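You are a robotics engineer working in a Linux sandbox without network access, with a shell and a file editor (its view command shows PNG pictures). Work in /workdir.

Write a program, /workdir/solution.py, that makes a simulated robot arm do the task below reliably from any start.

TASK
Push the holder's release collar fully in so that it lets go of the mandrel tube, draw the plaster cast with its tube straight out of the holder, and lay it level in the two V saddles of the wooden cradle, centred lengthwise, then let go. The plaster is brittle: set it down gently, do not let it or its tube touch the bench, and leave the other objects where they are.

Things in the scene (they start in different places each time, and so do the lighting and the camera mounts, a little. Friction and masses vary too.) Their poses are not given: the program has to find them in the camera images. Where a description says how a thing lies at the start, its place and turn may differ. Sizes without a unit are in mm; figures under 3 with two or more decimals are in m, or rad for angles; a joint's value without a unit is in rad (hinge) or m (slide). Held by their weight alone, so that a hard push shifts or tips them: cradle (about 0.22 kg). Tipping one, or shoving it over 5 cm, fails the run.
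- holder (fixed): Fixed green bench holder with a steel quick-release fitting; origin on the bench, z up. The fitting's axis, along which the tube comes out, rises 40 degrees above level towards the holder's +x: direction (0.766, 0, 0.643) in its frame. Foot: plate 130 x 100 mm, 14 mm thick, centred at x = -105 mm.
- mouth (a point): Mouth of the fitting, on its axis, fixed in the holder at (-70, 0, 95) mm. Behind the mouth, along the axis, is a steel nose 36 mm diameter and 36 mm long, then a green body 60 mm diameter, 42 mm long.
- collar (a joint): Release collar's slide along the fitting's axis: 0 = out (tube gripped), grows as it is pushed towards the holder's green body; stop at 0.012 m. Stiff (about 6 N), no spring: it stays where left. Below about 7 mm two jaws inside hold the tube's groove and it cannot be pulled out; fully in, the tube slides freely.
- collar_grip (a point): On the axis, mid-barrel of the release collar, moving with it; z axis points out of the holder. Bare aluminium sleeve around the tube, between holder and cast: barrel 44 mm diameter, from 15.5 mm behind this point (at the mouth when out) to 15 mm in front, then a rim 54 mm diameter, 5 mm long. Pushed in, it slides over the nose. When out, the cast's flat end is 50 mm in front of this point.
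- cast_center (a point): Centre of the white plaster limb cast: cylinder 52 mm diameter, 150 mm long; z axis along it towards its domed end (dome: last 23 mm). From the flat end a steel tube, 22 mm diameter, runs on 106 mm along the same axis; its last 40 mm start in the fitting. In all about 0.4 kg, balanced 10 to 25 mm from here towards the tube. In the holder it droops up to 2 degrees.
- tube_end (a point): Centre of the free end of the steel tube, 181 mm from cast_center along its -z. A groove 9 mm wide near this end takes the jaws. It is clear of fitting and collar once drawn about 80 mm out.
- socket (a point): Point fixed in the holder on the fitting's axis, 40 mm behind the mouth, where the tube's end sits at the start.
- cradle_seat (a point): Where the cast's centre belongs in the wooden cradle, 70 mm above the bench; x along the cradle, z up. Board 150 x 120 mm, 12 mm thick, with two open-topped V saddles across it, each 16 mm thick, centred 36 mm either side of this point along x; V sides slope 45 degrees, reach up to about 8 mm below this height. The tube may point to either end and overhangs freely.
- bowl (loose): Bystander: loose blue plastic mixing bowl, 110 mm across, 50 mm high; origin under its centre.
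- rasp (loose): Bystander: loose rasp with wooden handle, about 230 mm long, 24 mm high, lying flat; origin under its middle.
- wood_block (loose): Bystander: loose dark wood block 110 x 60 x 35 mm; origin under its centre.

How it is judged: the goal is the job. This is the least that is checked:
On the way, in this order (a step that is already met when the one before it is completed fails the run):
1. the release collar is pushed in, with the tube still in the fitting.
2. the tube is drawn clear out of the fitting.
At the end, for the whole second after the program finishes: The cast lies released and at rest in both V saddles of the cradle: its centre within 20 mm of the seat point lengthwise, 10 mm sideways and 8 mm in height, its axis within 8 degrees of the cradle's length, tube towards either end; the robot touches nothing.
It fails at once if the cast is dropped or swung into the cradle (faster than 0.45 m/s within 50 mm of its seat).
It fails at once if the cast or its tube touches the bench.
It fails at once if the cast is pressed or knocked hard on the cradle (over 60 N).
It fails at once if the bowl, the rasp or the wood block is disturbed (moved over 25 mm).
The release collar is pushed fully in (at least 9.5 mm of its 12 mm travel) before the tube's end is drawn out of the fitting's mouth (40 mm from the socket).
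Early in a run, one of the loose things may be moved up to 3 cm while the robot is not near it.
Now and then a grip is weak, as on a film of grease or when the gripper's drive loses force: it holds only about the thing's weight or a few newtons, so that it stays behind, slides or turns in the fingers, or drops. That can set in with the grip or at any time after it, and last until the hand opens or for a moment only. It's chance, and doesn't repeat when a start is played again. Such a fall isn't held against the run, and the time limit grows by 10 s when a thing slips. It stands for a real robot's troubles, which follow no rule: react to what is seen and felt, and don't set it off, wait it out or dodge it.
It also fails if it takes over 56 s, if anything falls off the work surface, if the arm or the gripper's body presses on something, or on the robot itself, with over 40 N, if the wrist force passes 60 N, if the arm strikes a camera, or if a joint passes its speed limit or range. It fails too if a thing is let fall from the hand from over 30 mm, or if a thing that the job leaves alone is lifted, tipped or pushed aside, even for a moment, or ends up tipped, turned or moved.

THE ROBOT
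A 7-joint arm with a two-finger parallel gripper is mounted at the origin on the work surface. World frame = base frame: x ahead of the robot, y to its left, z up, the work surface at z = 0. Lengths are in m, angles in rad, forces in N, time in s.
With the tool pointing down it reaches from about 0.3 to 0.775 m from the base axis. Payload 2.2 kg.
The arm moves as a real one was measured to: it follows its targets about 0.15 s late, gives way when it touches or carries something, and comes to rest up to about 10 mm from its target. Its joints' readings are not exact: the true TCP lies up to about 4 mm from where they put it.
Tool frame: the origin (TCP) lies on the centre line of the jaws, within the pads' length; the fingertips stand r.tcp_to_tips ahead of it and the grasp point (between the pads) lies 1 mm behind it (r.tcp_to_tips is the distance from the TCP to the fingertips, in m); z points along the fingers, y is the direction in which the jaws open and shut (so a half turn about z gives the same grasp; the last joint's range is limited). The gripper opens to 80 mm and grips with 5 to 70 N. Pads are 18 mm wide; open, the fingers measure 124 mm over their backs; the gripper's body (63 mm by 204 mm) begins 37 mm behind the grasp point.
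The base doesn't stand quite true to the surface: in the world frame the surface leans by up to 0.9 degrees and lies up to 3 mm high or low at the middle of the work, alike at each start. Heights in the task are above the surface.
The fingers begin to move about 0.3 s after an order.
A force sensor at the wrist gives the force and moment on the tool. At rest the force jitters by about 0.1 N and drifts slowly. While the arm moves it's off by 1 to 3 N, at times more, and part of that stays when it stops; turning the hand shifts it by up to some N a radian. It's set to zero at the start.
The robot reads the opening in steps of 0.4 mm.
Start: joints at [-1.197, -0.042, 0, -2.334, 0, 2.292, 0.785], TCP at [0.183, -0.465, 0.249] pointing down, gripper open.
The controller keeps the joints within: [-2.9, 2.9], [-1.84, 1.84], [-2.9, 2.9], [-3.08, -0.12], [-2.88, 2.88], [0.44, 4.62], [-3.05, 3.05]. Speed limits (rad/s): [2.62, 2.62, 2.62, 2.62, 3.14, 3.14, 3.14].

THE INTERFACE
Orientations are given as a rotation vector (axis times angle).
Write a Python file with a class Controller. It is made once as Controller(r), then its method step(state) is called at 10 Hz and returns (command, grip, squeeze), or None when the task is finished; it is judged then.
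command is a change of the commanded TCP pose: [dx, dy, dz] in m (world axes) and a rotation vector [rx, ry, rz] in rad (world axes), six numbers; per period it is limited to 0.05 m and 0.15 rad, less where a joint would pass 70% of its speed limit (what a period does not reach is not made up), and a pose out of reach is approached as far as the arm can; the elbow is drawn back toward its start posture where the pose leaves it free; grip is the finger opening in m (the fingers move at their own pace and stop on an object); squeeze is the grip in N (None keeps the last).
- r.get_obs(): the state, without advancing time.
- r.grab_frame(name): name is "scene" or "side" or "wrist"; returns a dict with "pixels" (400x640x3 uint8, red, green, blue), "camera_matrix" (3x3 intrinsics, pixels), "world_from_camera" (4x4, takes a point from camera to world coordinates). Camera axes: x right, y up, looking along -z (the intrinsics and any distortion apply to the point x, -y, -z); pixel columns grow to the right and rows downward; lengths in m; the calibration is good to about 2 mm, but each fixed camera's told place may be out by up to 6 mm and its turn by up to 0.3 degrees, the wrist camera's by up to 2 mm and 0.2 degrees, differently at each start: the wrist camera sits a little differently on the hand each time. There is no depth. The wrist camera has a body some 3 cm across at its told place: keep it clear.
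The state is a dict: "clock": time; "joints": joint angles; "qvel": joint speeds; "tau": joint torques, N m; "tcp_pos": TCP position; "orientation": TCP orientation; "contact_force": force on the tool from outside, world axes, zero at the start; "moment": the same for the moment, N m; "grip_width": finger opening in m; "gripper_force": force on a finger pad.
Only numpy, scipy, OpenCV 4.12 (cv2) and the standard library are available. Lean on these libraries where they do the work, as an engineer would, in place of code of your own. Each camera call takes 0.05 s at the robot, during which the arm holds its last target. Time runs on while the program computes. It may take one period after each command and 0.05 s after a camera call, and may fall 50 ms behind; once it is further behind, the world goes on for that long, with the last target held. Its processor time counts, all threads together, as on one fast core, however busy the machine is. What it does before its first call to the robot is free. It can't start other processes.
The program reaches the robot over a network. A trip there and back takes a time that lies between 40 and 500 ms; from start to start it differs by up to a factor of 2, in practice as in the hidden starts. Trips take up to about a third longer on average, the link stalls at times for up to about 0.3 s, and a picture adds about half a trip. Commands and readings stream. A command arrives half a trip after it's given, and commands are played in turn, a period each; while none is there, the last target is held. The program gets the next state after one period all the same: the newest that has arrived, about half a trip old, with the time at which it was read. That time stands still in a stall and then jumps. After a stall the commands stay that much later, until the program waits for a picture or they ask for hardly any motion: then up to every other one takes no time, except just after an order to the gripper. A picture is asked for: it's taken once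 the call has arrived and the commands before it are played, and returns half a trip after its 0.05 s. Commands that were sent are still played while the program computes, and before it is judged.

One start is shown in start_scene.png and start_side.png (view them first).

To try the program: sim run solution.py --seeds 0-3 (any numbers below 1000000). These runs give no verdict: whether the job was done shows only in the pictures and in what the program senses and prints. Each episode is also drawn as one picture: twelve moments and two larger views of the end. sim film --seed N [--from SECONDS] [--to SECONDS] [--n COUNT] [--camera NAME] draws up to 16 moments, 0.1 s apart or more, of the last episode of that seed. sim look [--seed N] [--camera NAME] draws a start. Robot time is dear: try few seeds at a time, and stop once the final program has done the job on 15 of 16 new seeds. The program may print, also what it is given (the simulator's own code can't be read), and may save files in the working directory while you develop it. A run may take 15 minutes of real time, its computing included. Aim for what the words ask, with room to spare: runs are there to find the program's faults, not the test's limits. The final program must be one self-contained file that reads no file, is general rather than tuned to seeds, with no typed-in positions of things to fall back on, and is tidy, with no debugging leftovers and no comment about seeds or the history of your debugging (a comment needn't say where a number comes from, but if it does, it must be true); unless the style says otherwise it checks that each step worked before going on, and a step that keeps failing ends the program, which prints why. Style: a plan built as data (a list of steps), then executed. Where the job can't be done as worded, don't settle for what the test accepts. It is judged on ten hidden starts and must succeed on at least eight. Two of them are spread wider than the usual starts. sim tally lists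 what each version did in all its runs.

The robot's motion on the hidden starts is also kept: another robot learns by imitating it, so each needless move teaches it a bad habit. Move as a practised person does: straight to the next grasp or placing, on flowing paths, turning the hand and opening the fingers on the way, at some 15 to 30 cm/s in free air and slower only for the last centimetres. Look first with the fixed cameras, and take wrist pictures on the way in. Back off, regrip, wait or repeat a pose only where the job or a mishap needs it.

View /workdir/start_scene.png

View /workdir/start_side.png

```bash
cd /workdir; ls -la; sim --help; sim run --help; sim look --help; sim film --help; nproc; python3 -c "import cv2,scipy,numpy;print(cv2.__version__,scipy.__version__,numpy.__version__)"
```

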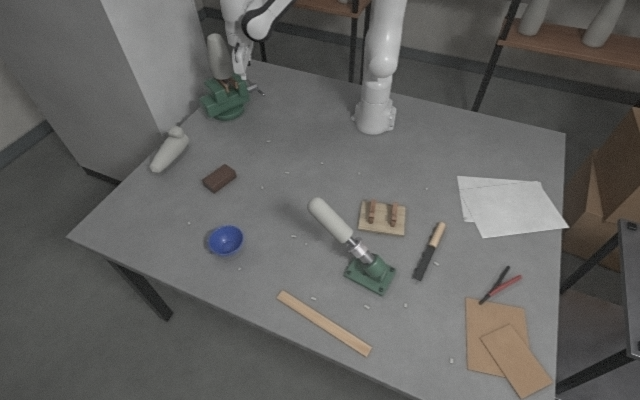

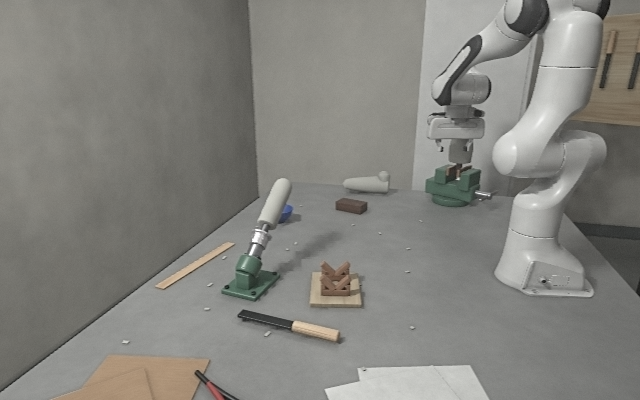

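```text
total 636
drwxr-xr-x  3 agent agent   4096 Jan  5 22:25 .
drwxr-xr-x 23 root  root    4096 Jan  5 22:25 ..
drwxr-xr-x  2 agent agent   4096 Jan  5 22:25 pics
-rw-r--r--  1 agent agent 330846 Jan  1  1970 start_scene.png
-rw-r--r--  1 agent agent 303628 Jan  1  1970 start_side.png
usage: sim [-h] {run,look,film,tally} ...

positional arguments:
  {run,look,film,tally}

options:
  -h, --help            show this help message and exit
usage: sim run [-h] [--seeds SEEDS] [--film] program

positional arguments:
  program

options:
  -h, --help     show this help message and exit
  --seeds SEEDS
  --film
usage: sim look [-h] [--seed SEED] [--camera CAMERA]

options:
  -h, --help       show this help message and exit
  --seed SEED
  --camera CAMERA
usage: sim film [-h] [--seed SEED] [--from START] [--to STOP] [--n N]
                [--camera CAMERA]

options:
  -h, --help       show this help message and exit
  --seed SEED
  --from START
  --to STOP
  --n N
  --camera CAMERA
4
4.12.0 1.16.1 2.3.5
```

```bash
cd /workdir; for s in 0 1 2; do sim look --seed $s; done; sim look --seed 0 --camera wrist; ls pics; sim tally
```

```text
picture: /workdir/pics/look_1.png
picture: /workdir/pics/look_2.png
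picture: /workdir/pics/look_3.png
picture: /workdir/pics/look_4.png
look_1.png
look_2.png
look_3.png
look_4.png
no runs yet
```

View /workdir/pics/look_1.png

View /workdir/pics/look_2.png

View /workdir/pics/look_3.png

View /workdir/pics/look_4.png

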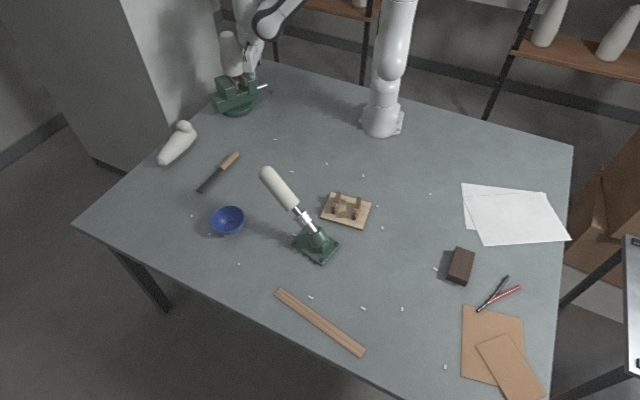

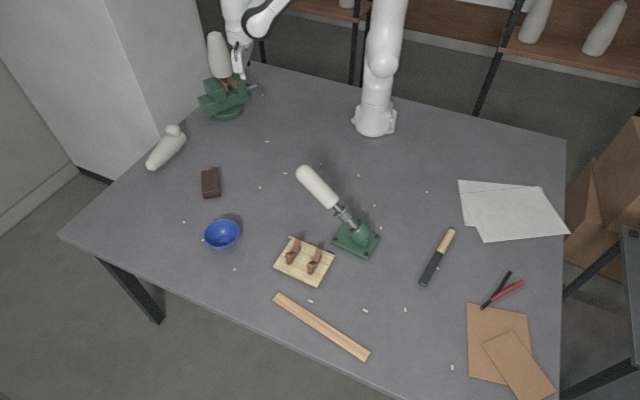

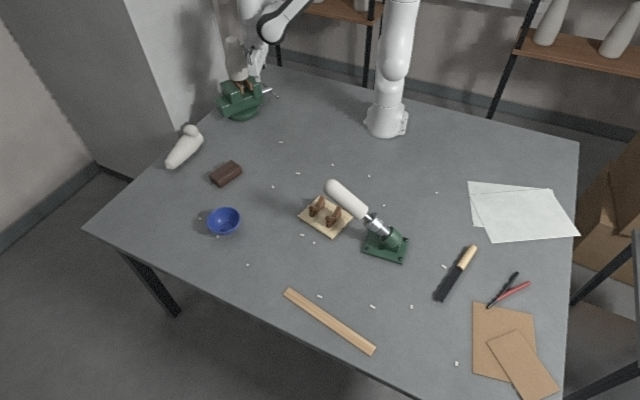

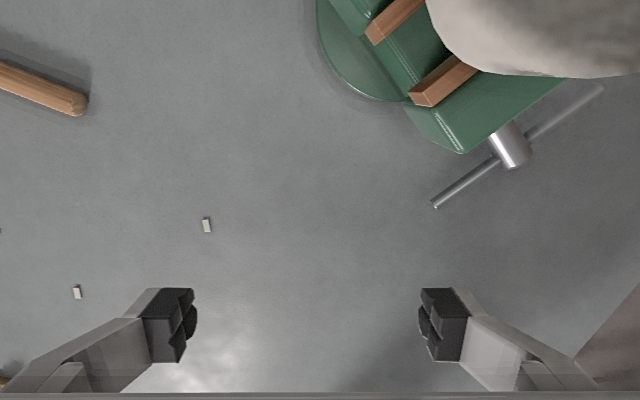

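```bash
cd /workdir; mkdir -p data; cat > cap.py <<'E'
import numpy as np, pickle, os, time
class Controller:
    def __init__(s, r):
        s.r=r
    def step(s, st):
        r=s.r
        d={'st':st,'tips':r.tcp_to_tips}
        t=[st['clock']]
        for n in ('scene','side','wrist'):
            d[n]=r.grab_frame(n); t.append(r.get_obs()['clock'])
        import hashlib
        h=hashlib.md5(d['scene']['world_from_camera'].tobytes() if hasattr(d['scene']['world_from_camera'],'tobytes') else str(d['scene']['world_from_camera']).encode()).hexdigest()[:6]
        pickle.dump(d,open('/workdir/data/s_%s.pkl'%h,'wb'))
        print('file',h,t, [a for a in dir(r) if a[0]!='_'], list(d['scene'].keys()))
        return None
E
time sim run cap.py --seeds 0-11; ls data
```

```text
seed 0: ran (1.77 s)
  peaks (forces smoothed over 0.04 s; joint_speed as a share of its limit): {'wrist_N': 0.03, 'joint_speed': 0.0}
  printed:
    file d10c22 [0.0, 0.1167, 0.2667, 0.45] ['Unreachable', 'get_obs', 'grab_frame', 'tcp_to_tips'] ['pixels', 'camera_matrix', 'world_from_camera']
seed 1: ran (1.72 s)
  peaks (forces smoothed over 0.04 s; joint_speed as a share of its limit): {'wrist_N': 0.03, 'joint_speed': 0.0}
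  printed:
    file ee20ee [0.0, 0.1083, 0.25, 0.3917] ['Unreachable', 'get_obs', 'grab_frame', 'tcp_to_tips'] ['pixels', 'camera_matrix', 'world_from_camera']
seed 2: ran (1.97 s)
  peaks (forces smoothed over 0.04 s; joint_speed as a share of its limit): {'wrist_N': 0.03, 'joint_speed': 0.0}
  printed:
    file 14782c [0.0, 0.2333, 0.4417, 0.625] ['Unreachable', 'get_obs', 'grab_frame', 'tcp_to_tips'] ['pixels', 'camera_matrix', 'world_from_camera']
seed 3: ran (1.76 s)
  peaks (forces smoothed over 0.04 s; joint_speed as a share of its limit): {'wrist_N': 0.03, 'joint_speed': 0.0}
  printed:
    file 1d98c2 [0.0, 0.1167, 0.275, 0.425] ['Unreachable', 'get_obs', 'grab_frame', 'tcp_to_tips'] ['pixels', 'camera_matrix', 'world_from_camera']
seed 4: ran (1.94 s)
  peaks (forces smoothed over 0.04 s; joint_speed as a share of its limit): {'wrist_N': 0.03, 'joint_speed': 0.0}
  printed:
    file d410da [0.0, 0.1583, 0.3667, 0.5917] ['Unreachable', 'get_obs', 'grab_frame', 'tcp_to_tips'] ['pixels', 'camera_matrix', 'world_from_camera']
seed 5: ran (1.98 s)
  peaks (forces smoothed over 0.04 s; joint_speed as a share of its limit): {'wrist_N': 0.03, 'joint_speed': 0.0}
  printed:
    file 16ff39 [0.0, 0.1167, 0.475, 0.6417] ['Unreachable', 'get_obs', 'grab_frame', 'tcp_to_tips'] ['pixels', 'camera_matrix', 'world_from_camera']
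seed 6: ran (1.95 s)
  peaks (forces smoothed over 0.04 s; joint_speed as a share of its limit): {'wrist_N': 0.03, 'joint_speed': 0.0}
  printed:
    file c48ebf [0.0, 0.1583, 0.3917, 0.6] ['Unreachable', 'get_obs', 'grab_frame', 'tcp_to_tips'] ['pixels', 'camera_matrix', 'world_from_camera']
seed 7: ran (1.72 s)
  peaks (forces smoothed over 0.04 s; joint_speed as a share of its limit): {'wrist_N': 0.03, 'joint_speed': 0.0}
  printed:
    file f84444 [0.0, 0.1167, 0.25, 0.3917] ['Unreachable', 'get_obs', 'grab_frame', 'tcp_to_tips'] ['pixels', 'camera_matrix', 'world_from_camera']
seed 8: ran (1.87 s)
  peaks (forces smoothed over 0.04 s; joint_speed as a share of its limit): {'wrist_N': 0.03, 'joint_speed': 0.0}
  printed:
    file 369222 [0.0, 0.1417, 0.35, 0.525] ['Unreachable', 'get_obs', 'grab_frame', 'tcp_to_tips'] ['pixels', 'camera_matrix', 'world_from_camera']
seed 9: ran (1.79 s)
  peaks (forces smoothed over 0.04 s; joint_speed as a share of its limit): {'wrist_N': 0.03, 'joint_speed': 0.0}
  printed:
    file ede717 [0.0, 0.1333, 0.2833, 0.4583] ['Unreachable', 'get_obs', 'grab_frame', 'tcp_to_tips'] ['pixels', 'camera_matrix', 'world_from_camera']
seed 10: ran (1.89 s)
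  peaks (forces smoothed over 0.04 s; joint_speed as a share of its limit): {'wrist_N': 0.03, 'joint_speed': 0.0}
  printed:
    file c149b7 [0.0, 0.1583, 0.3333, 0.55] ['Unreachable', 'get_obs', 'grab_frame', 'tcp_to_tips'] ['pixels', 'camera_matrix', 'world_from_camera']
seed 11: ran (1.78 s)
  peaks (forces smoothed over 0.04 s; joint_speed as a share of its limit): {'wrist_N': 0.03, 'joint_speed': 0.0}
  printed:
    file 85a5a3 [0.0, 0.125, 0.2833, 0.45] ['Unreachable', 'get_obs', 'grab_frame', 'tcp_to_tips'] ['pixels', 'camera_matrix', 'world_from_camera']
12 run
s_14782c.pkl
s_16ff39.pkl
s_1d98c2.pkl
s_369222.pkl
s_85a5a3.pkl
s_c149b7.pkl
s_c48ebf.pkl
s_d10c22.pkl
s_d410da.pkl
s_ede717.pkl
s_ee20ee.pkl
s_f84444.pkl

real	0m9.519s
user	0m0.026s
sys	0m0.000s
```

```bash
cd /workdir; i=0; for h in d10c22 ee20ee 14782c 1d98c2 d410da 16ff39 c48ebf f84444 369222 ede717 c149b7 85a5a3; do mv data/s_$h.pkl data/s$i.pkl; i=$((i+1)); done
cat > v.py <<'E'
import pickle,numpy as np,cv2
from scipy.spatial.transform import Rotation as R
np.set_printoptions(precision=4,suppress=True,linewidth=150)
D=[pickle.load(open(f'data/s{i}.pkl','rb')) for i in range(12)]
d=D[0];print(d['st'],d['tips'])
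for d in D[:2]:
  for n in('scene','side','wrist'):print(n,d[n]['camera_matrix'],d[n]['world_from_camera'],sep='\n')
  T=np.eye(4);T[:3,:3]=R.from_rotvec(d['st']['orientation']).as_matrix();T[:3,3]=d['st']['tcp_pos'];print(T);print(np.linalg.inv(T)@d['wrist']['world_from_camera'])
for n in('scene','side'):
  im=np.vstack([np.hstack([D[3*r+c][n]['pixels'] for c in range(3)]) for r in range(4)])
  cv2.imwrite(f'pics/all_{n}.png',im[...,::-1])
E
python3 v.py
```

View /workdir/pics/all_scene.png

View /workdir/pics/all_side.png

```text
{'clock': 0.0, 'joints': array([-1.1971, -0.0426,  0.0001, -2.3373, -0.    ,  2.2922,  0.7854]), 'qvel': array([-0.0033, -0.0013, -0.0027, -0.0002,  0.0015,  0.0051,  0.0005]), 'tau': array([  0.2407, -27.1676,   0.2107,  21.2623,   0.4666,   2.4466,   0.0407]), 'tcp_pos': array([ 0.1821, -0.4644,  0.2483]), 'orientation': array([-2.5944,  1.7692,  0.0032]), 'contact_force': array([0., 0., 0.]), 'moment': array([-0.0016, -0.001 , -0.0024]), 'gripper_force': 0.0, 'grip_width': 0.080514} 0.008
scene
[[368.5653   0.     318.7643]
 [  0.     368.5653 200.5114]
 [  0.       0.       1.    ]]
[[-0.4484 -0.6832  0.5764  1.2278]
 [ 0.8938 -0.3429  0.289   0.3378]
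 [ 0.0002  0.6448  0.7644  1.0064]
 [ 0.      0.      0.      1.    ]]
side
[[401.6561   0.     312.8977]
 [  0.     401.6561 207.5127]
 [  0.       0.       1.    ]]
[[-0.9599  0.1173 -0.2546  0.2845]
 [-0.2791 -0.316   0.9068  1.0311]
 [ 0.0259  0.9415  0.336   0.5101]
 [ 0.      0.      0.      1.    ]]
wrist
[[305.3745   0.     317.023 ]
 [  0.     305.3745 198.5159]
 [  0.       0.       1.    ]]
[[-0.9312  0.344   0.1207  0.203 ]
 [-0.3646 -0.8799 -0.3049 -0.531 ]
 [ 0.0013 -0.3279  0.9447  0.3325]
 [ 0.      0.      0.      1.    ]]
[[ 0.3651 -0.931  -0.0009  0.1821]
 [-0.9309 -0.3651  0.0023 -0.4644]
 [-0.0024  0.     -1.      0.2483]
 [ 0.      0.      0.      1.    ]]
[[-0.0006  0.9455  0.3256  0.0695]
 [ 1.      0.001  -0.001   0.0049]
 [-0.0013  0.3256 -0.9455 -0.0844]
 [ 0.      0.      0.      1.    ]]
scene
[[368.5653   0.     318.7643]
 [  0.     368.5653 200.5114]
 [  0.       0.       1.    ]]
[[-0.4138 -0.6906  0.5932  1.2308]
 [ 0.9104 -0.3123  0.2715  0.3137]
 [-0.0022  0.6524  0.7579  0.9698]
 [ 0.      0.      0.      1.    ]]
side
[[401.6561   0.     312.8977]
 [  0.     401.6561 207.5127]
 [  0.       0.       1.    ]]
[[-0.965   0.0781 -0.2503  0.2837]
 [-0.2619 -0.3352  0.905   1.046 ]
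 [-0.0132  0.9389  0.3439  0.5255]
 [ 0.      0.      0.      1.    ]]
wrist
[[305.3745   0.     317.023 ]
 [  0.     305.3745 198.5159]
 [  0.       0.       1.    ]]
[[-0.9312  0.344   0.1207  0.203 ]
 [-0.3646 -0.8799 -0.3049 -0.531 ]
 [ 0.0013 -0.3279  0.9447  0.3325]
 [ 0.      0.      0.      1.    ]]
[[ 0.3652 -0.9309 -0.0009  0.1821]
 [-0.9309 -0.3652  0.0023 -0.4644]
 [-0.0024  0.     -1.      0.2483]
 [ 0.      0.      0.      1.    ]]
[[-0.0006  0.9455  0.3256  0.0694]
 [ 1.      0.001  -0.001   0.0049]
 [-0.0013  0.3256 -0.9455 -0.0844]
 [ 0.      0.      0.      1.    ]]
```

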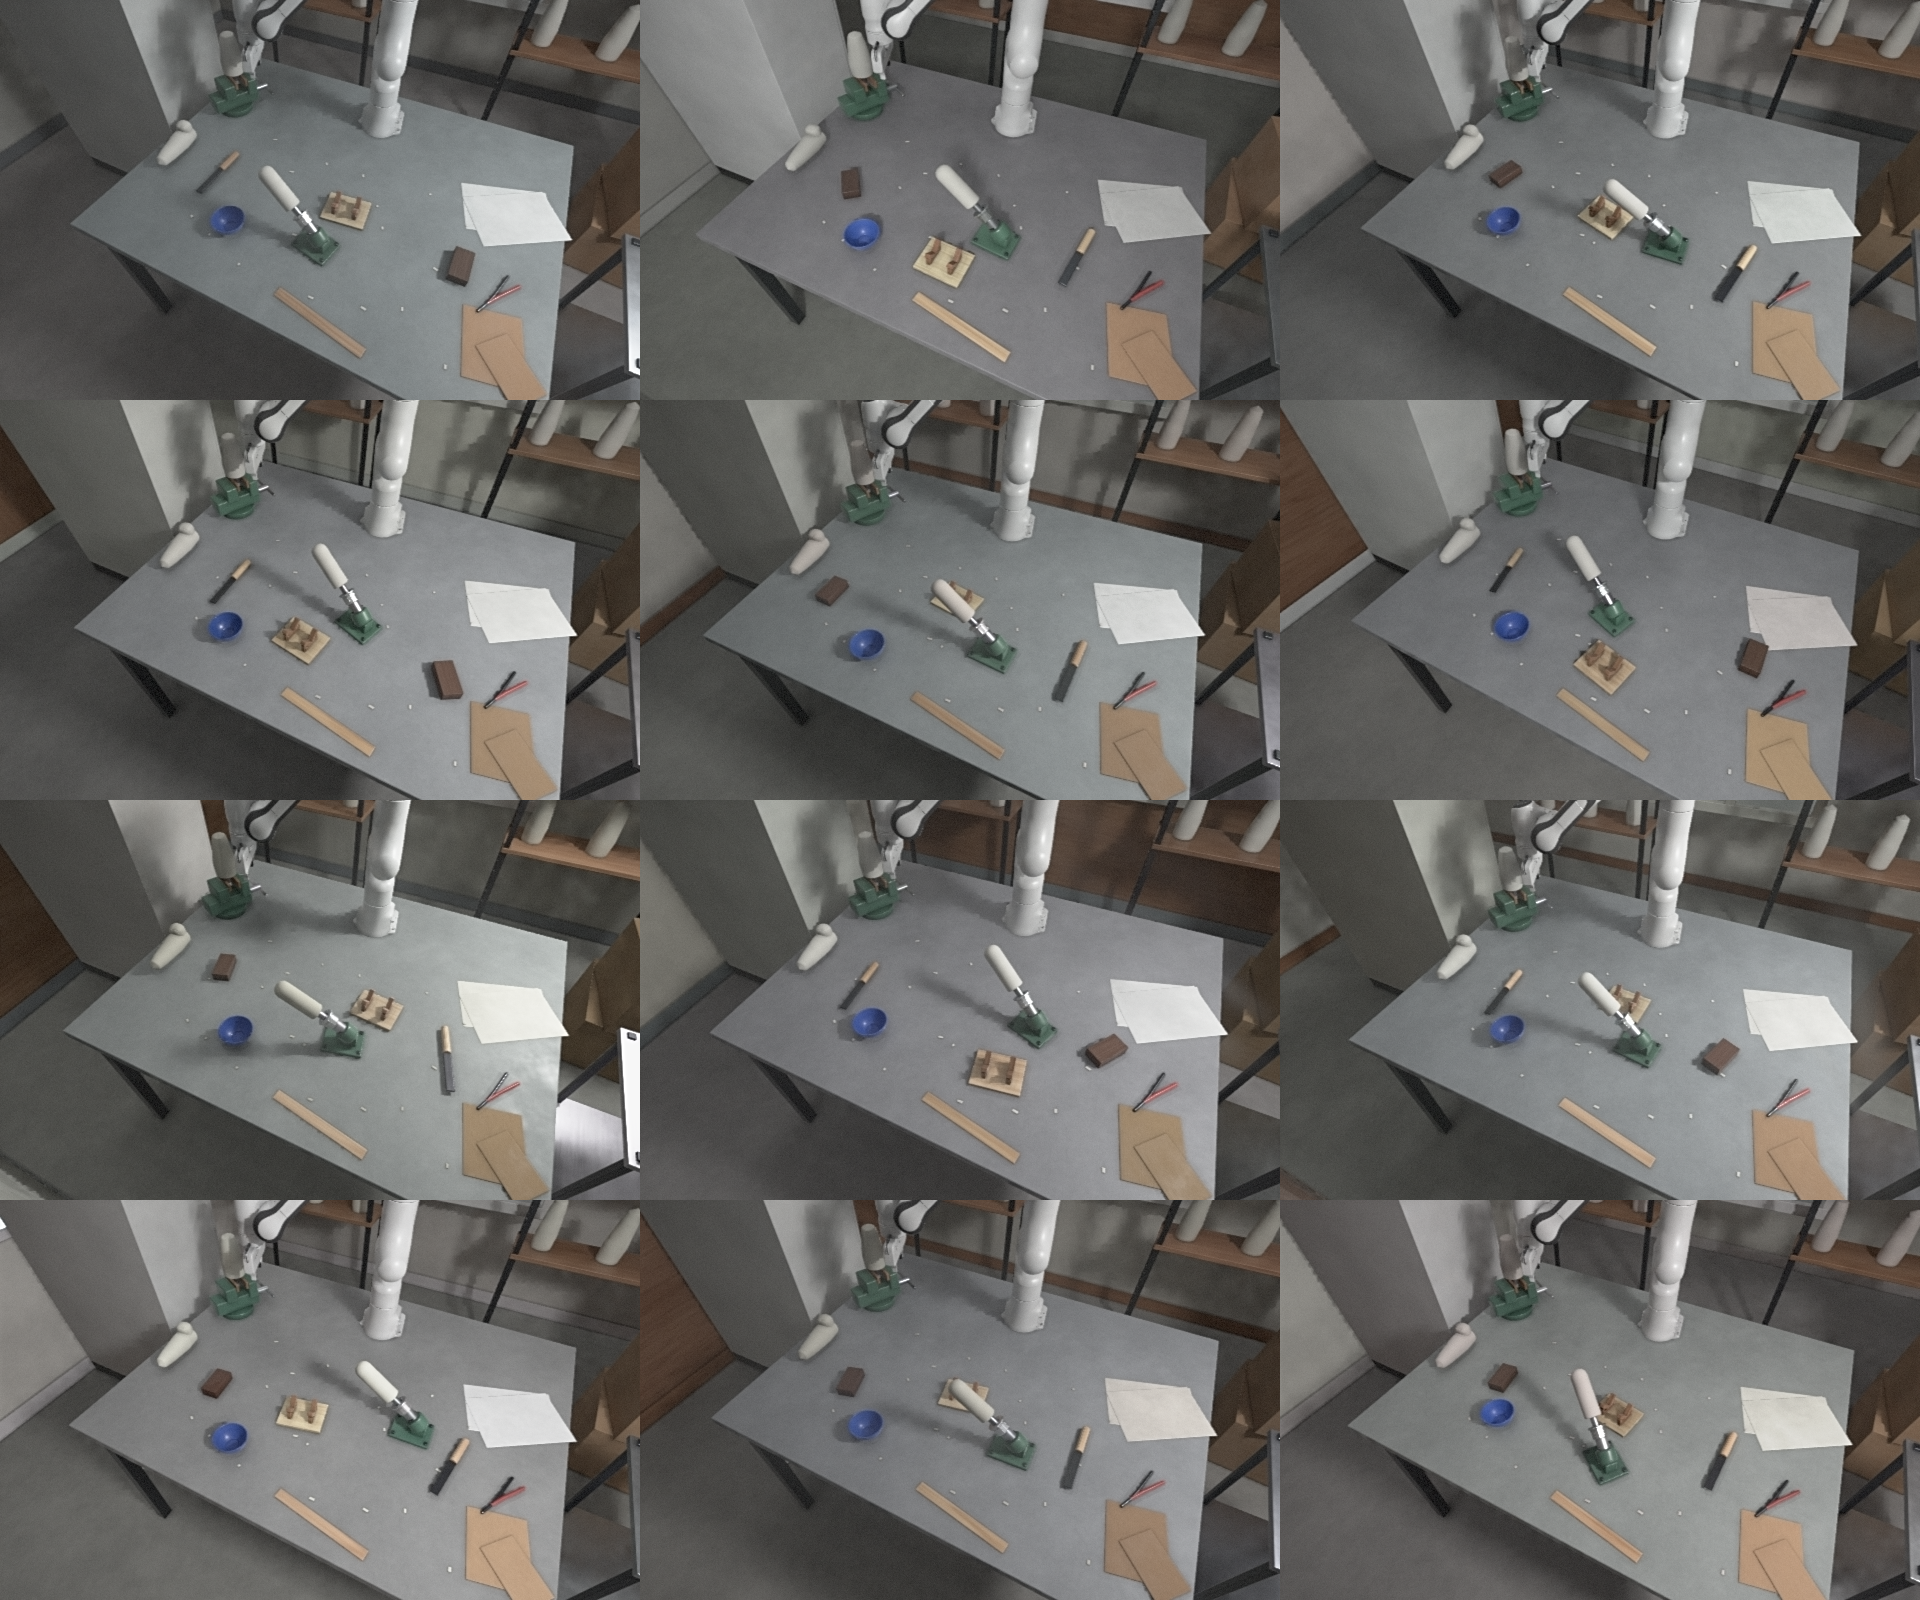

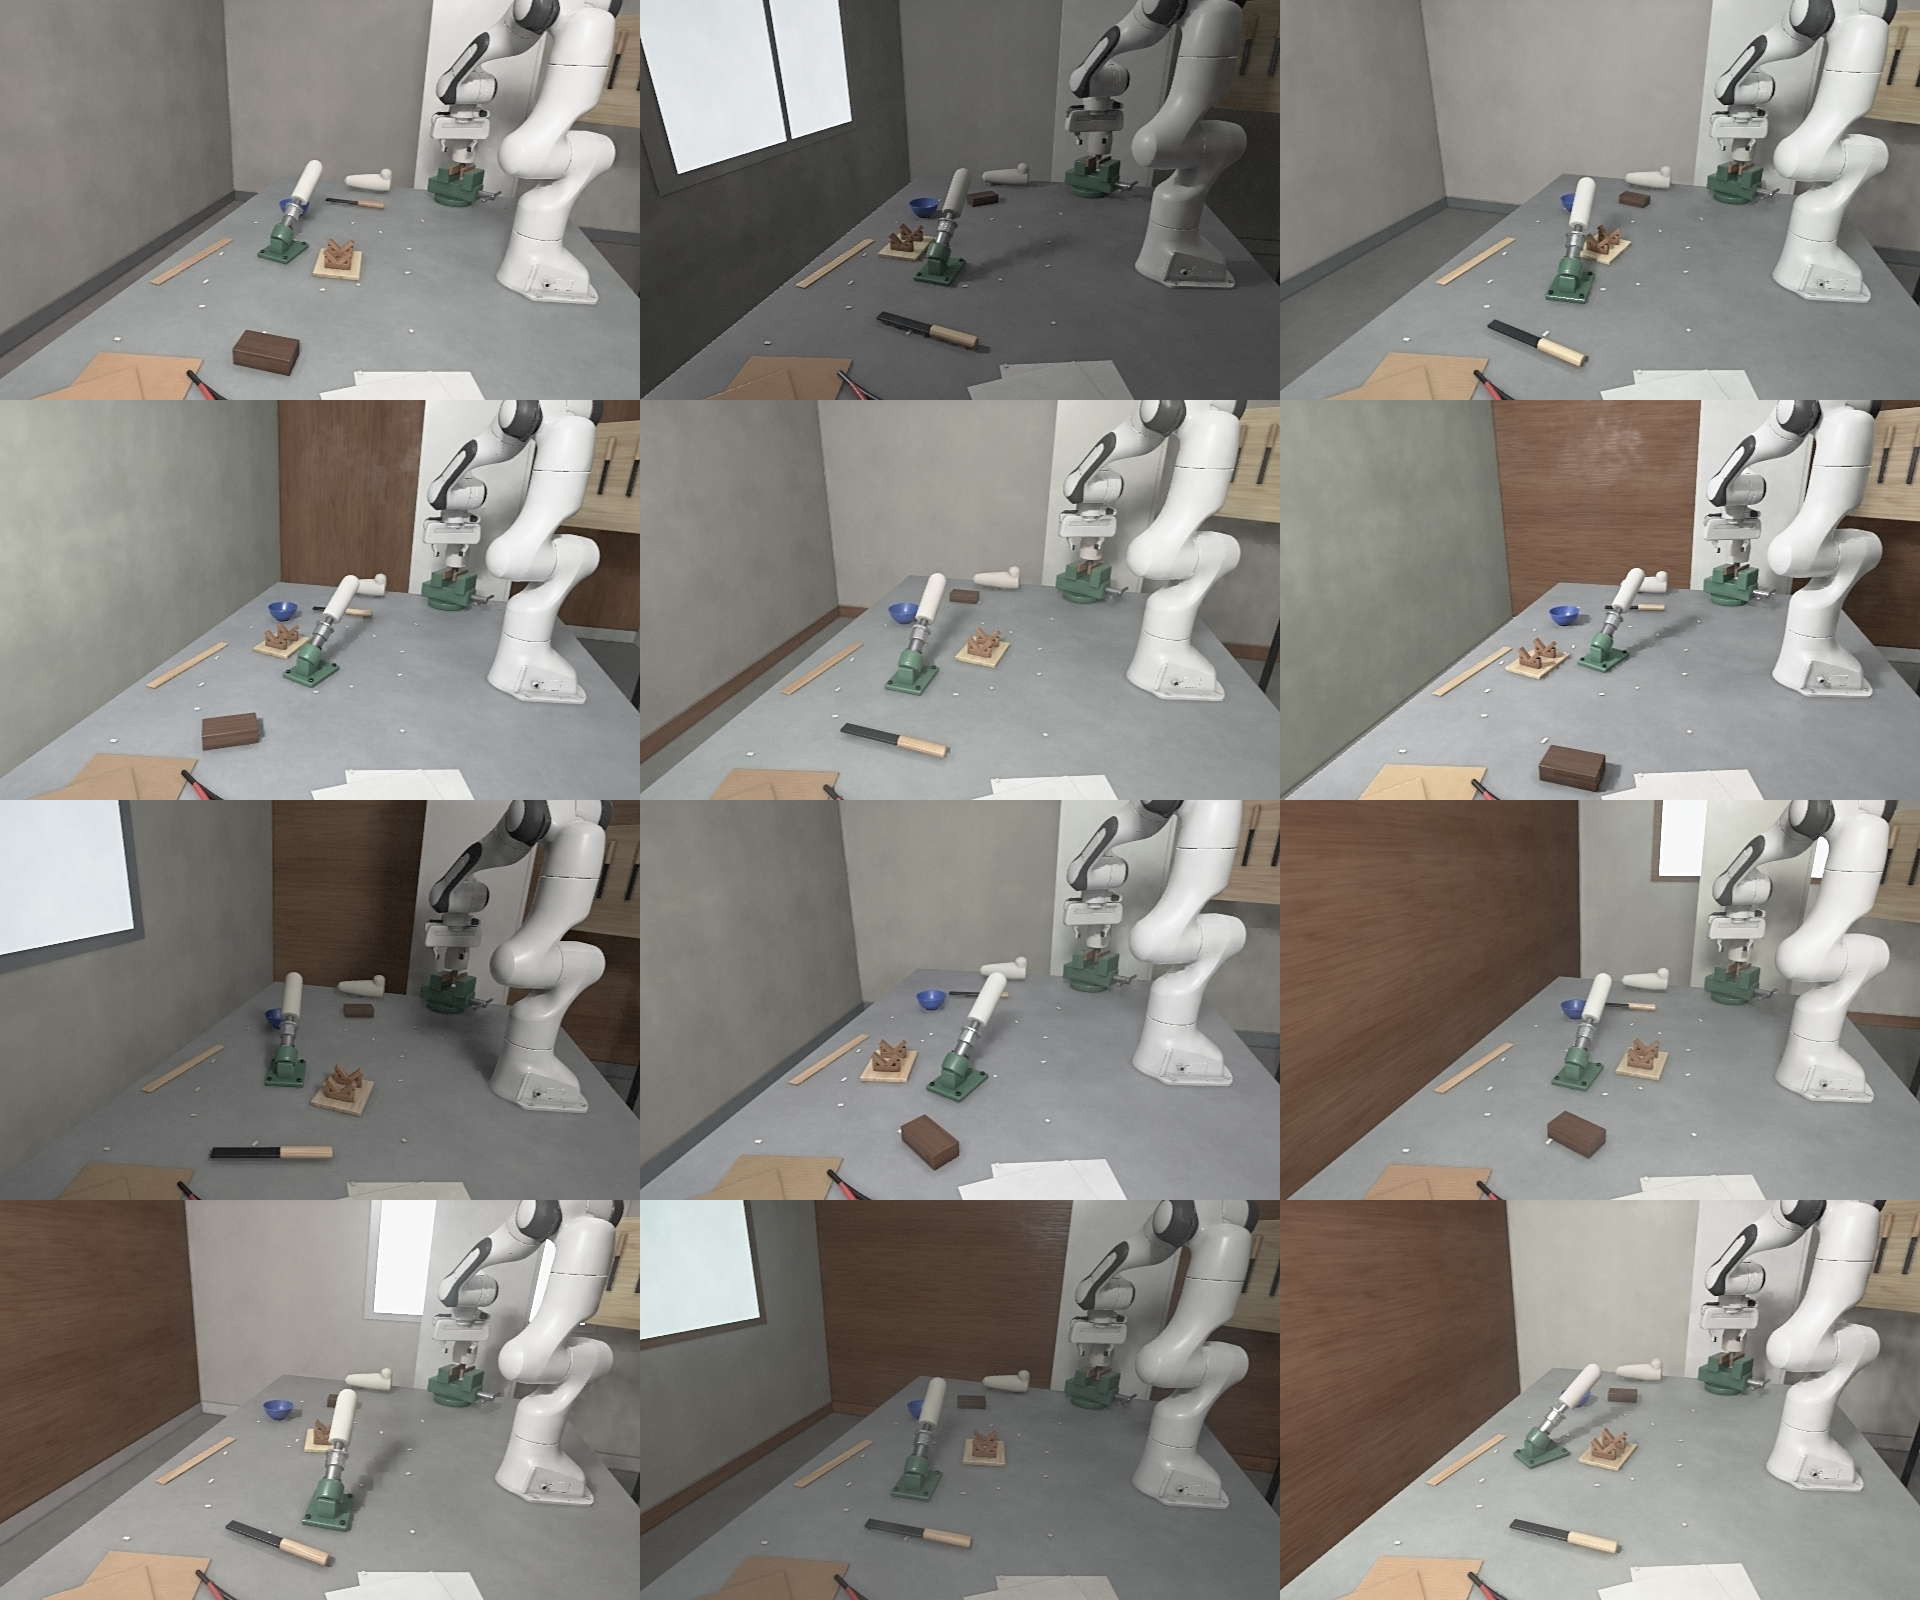

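```bash
cd /workdir; cat > v.py <<'E'
import pickle,numpy as np,cv2
D=[pickle.load(open(f'data/s{i}.pkl','rb')) for i in range(12)]
def c(i,n,x,y): return cv2.resize(D[i][n]['pixels'][y:y+170,x:x+170],None,fx=5,fy=5,interpolation=cv2.INTER_CUBIC)
im=np.vstack([np.hstack([c(7,'scene',290,135),c(7,'side',210,150)]),np.hstack([c(6,'scene',260,130),c(5,'side',210,140)])])
cv2.imwrite('pics/z.png',im[...,::-1])
E
python3 v.py
```

View /workdir/pics/z.png

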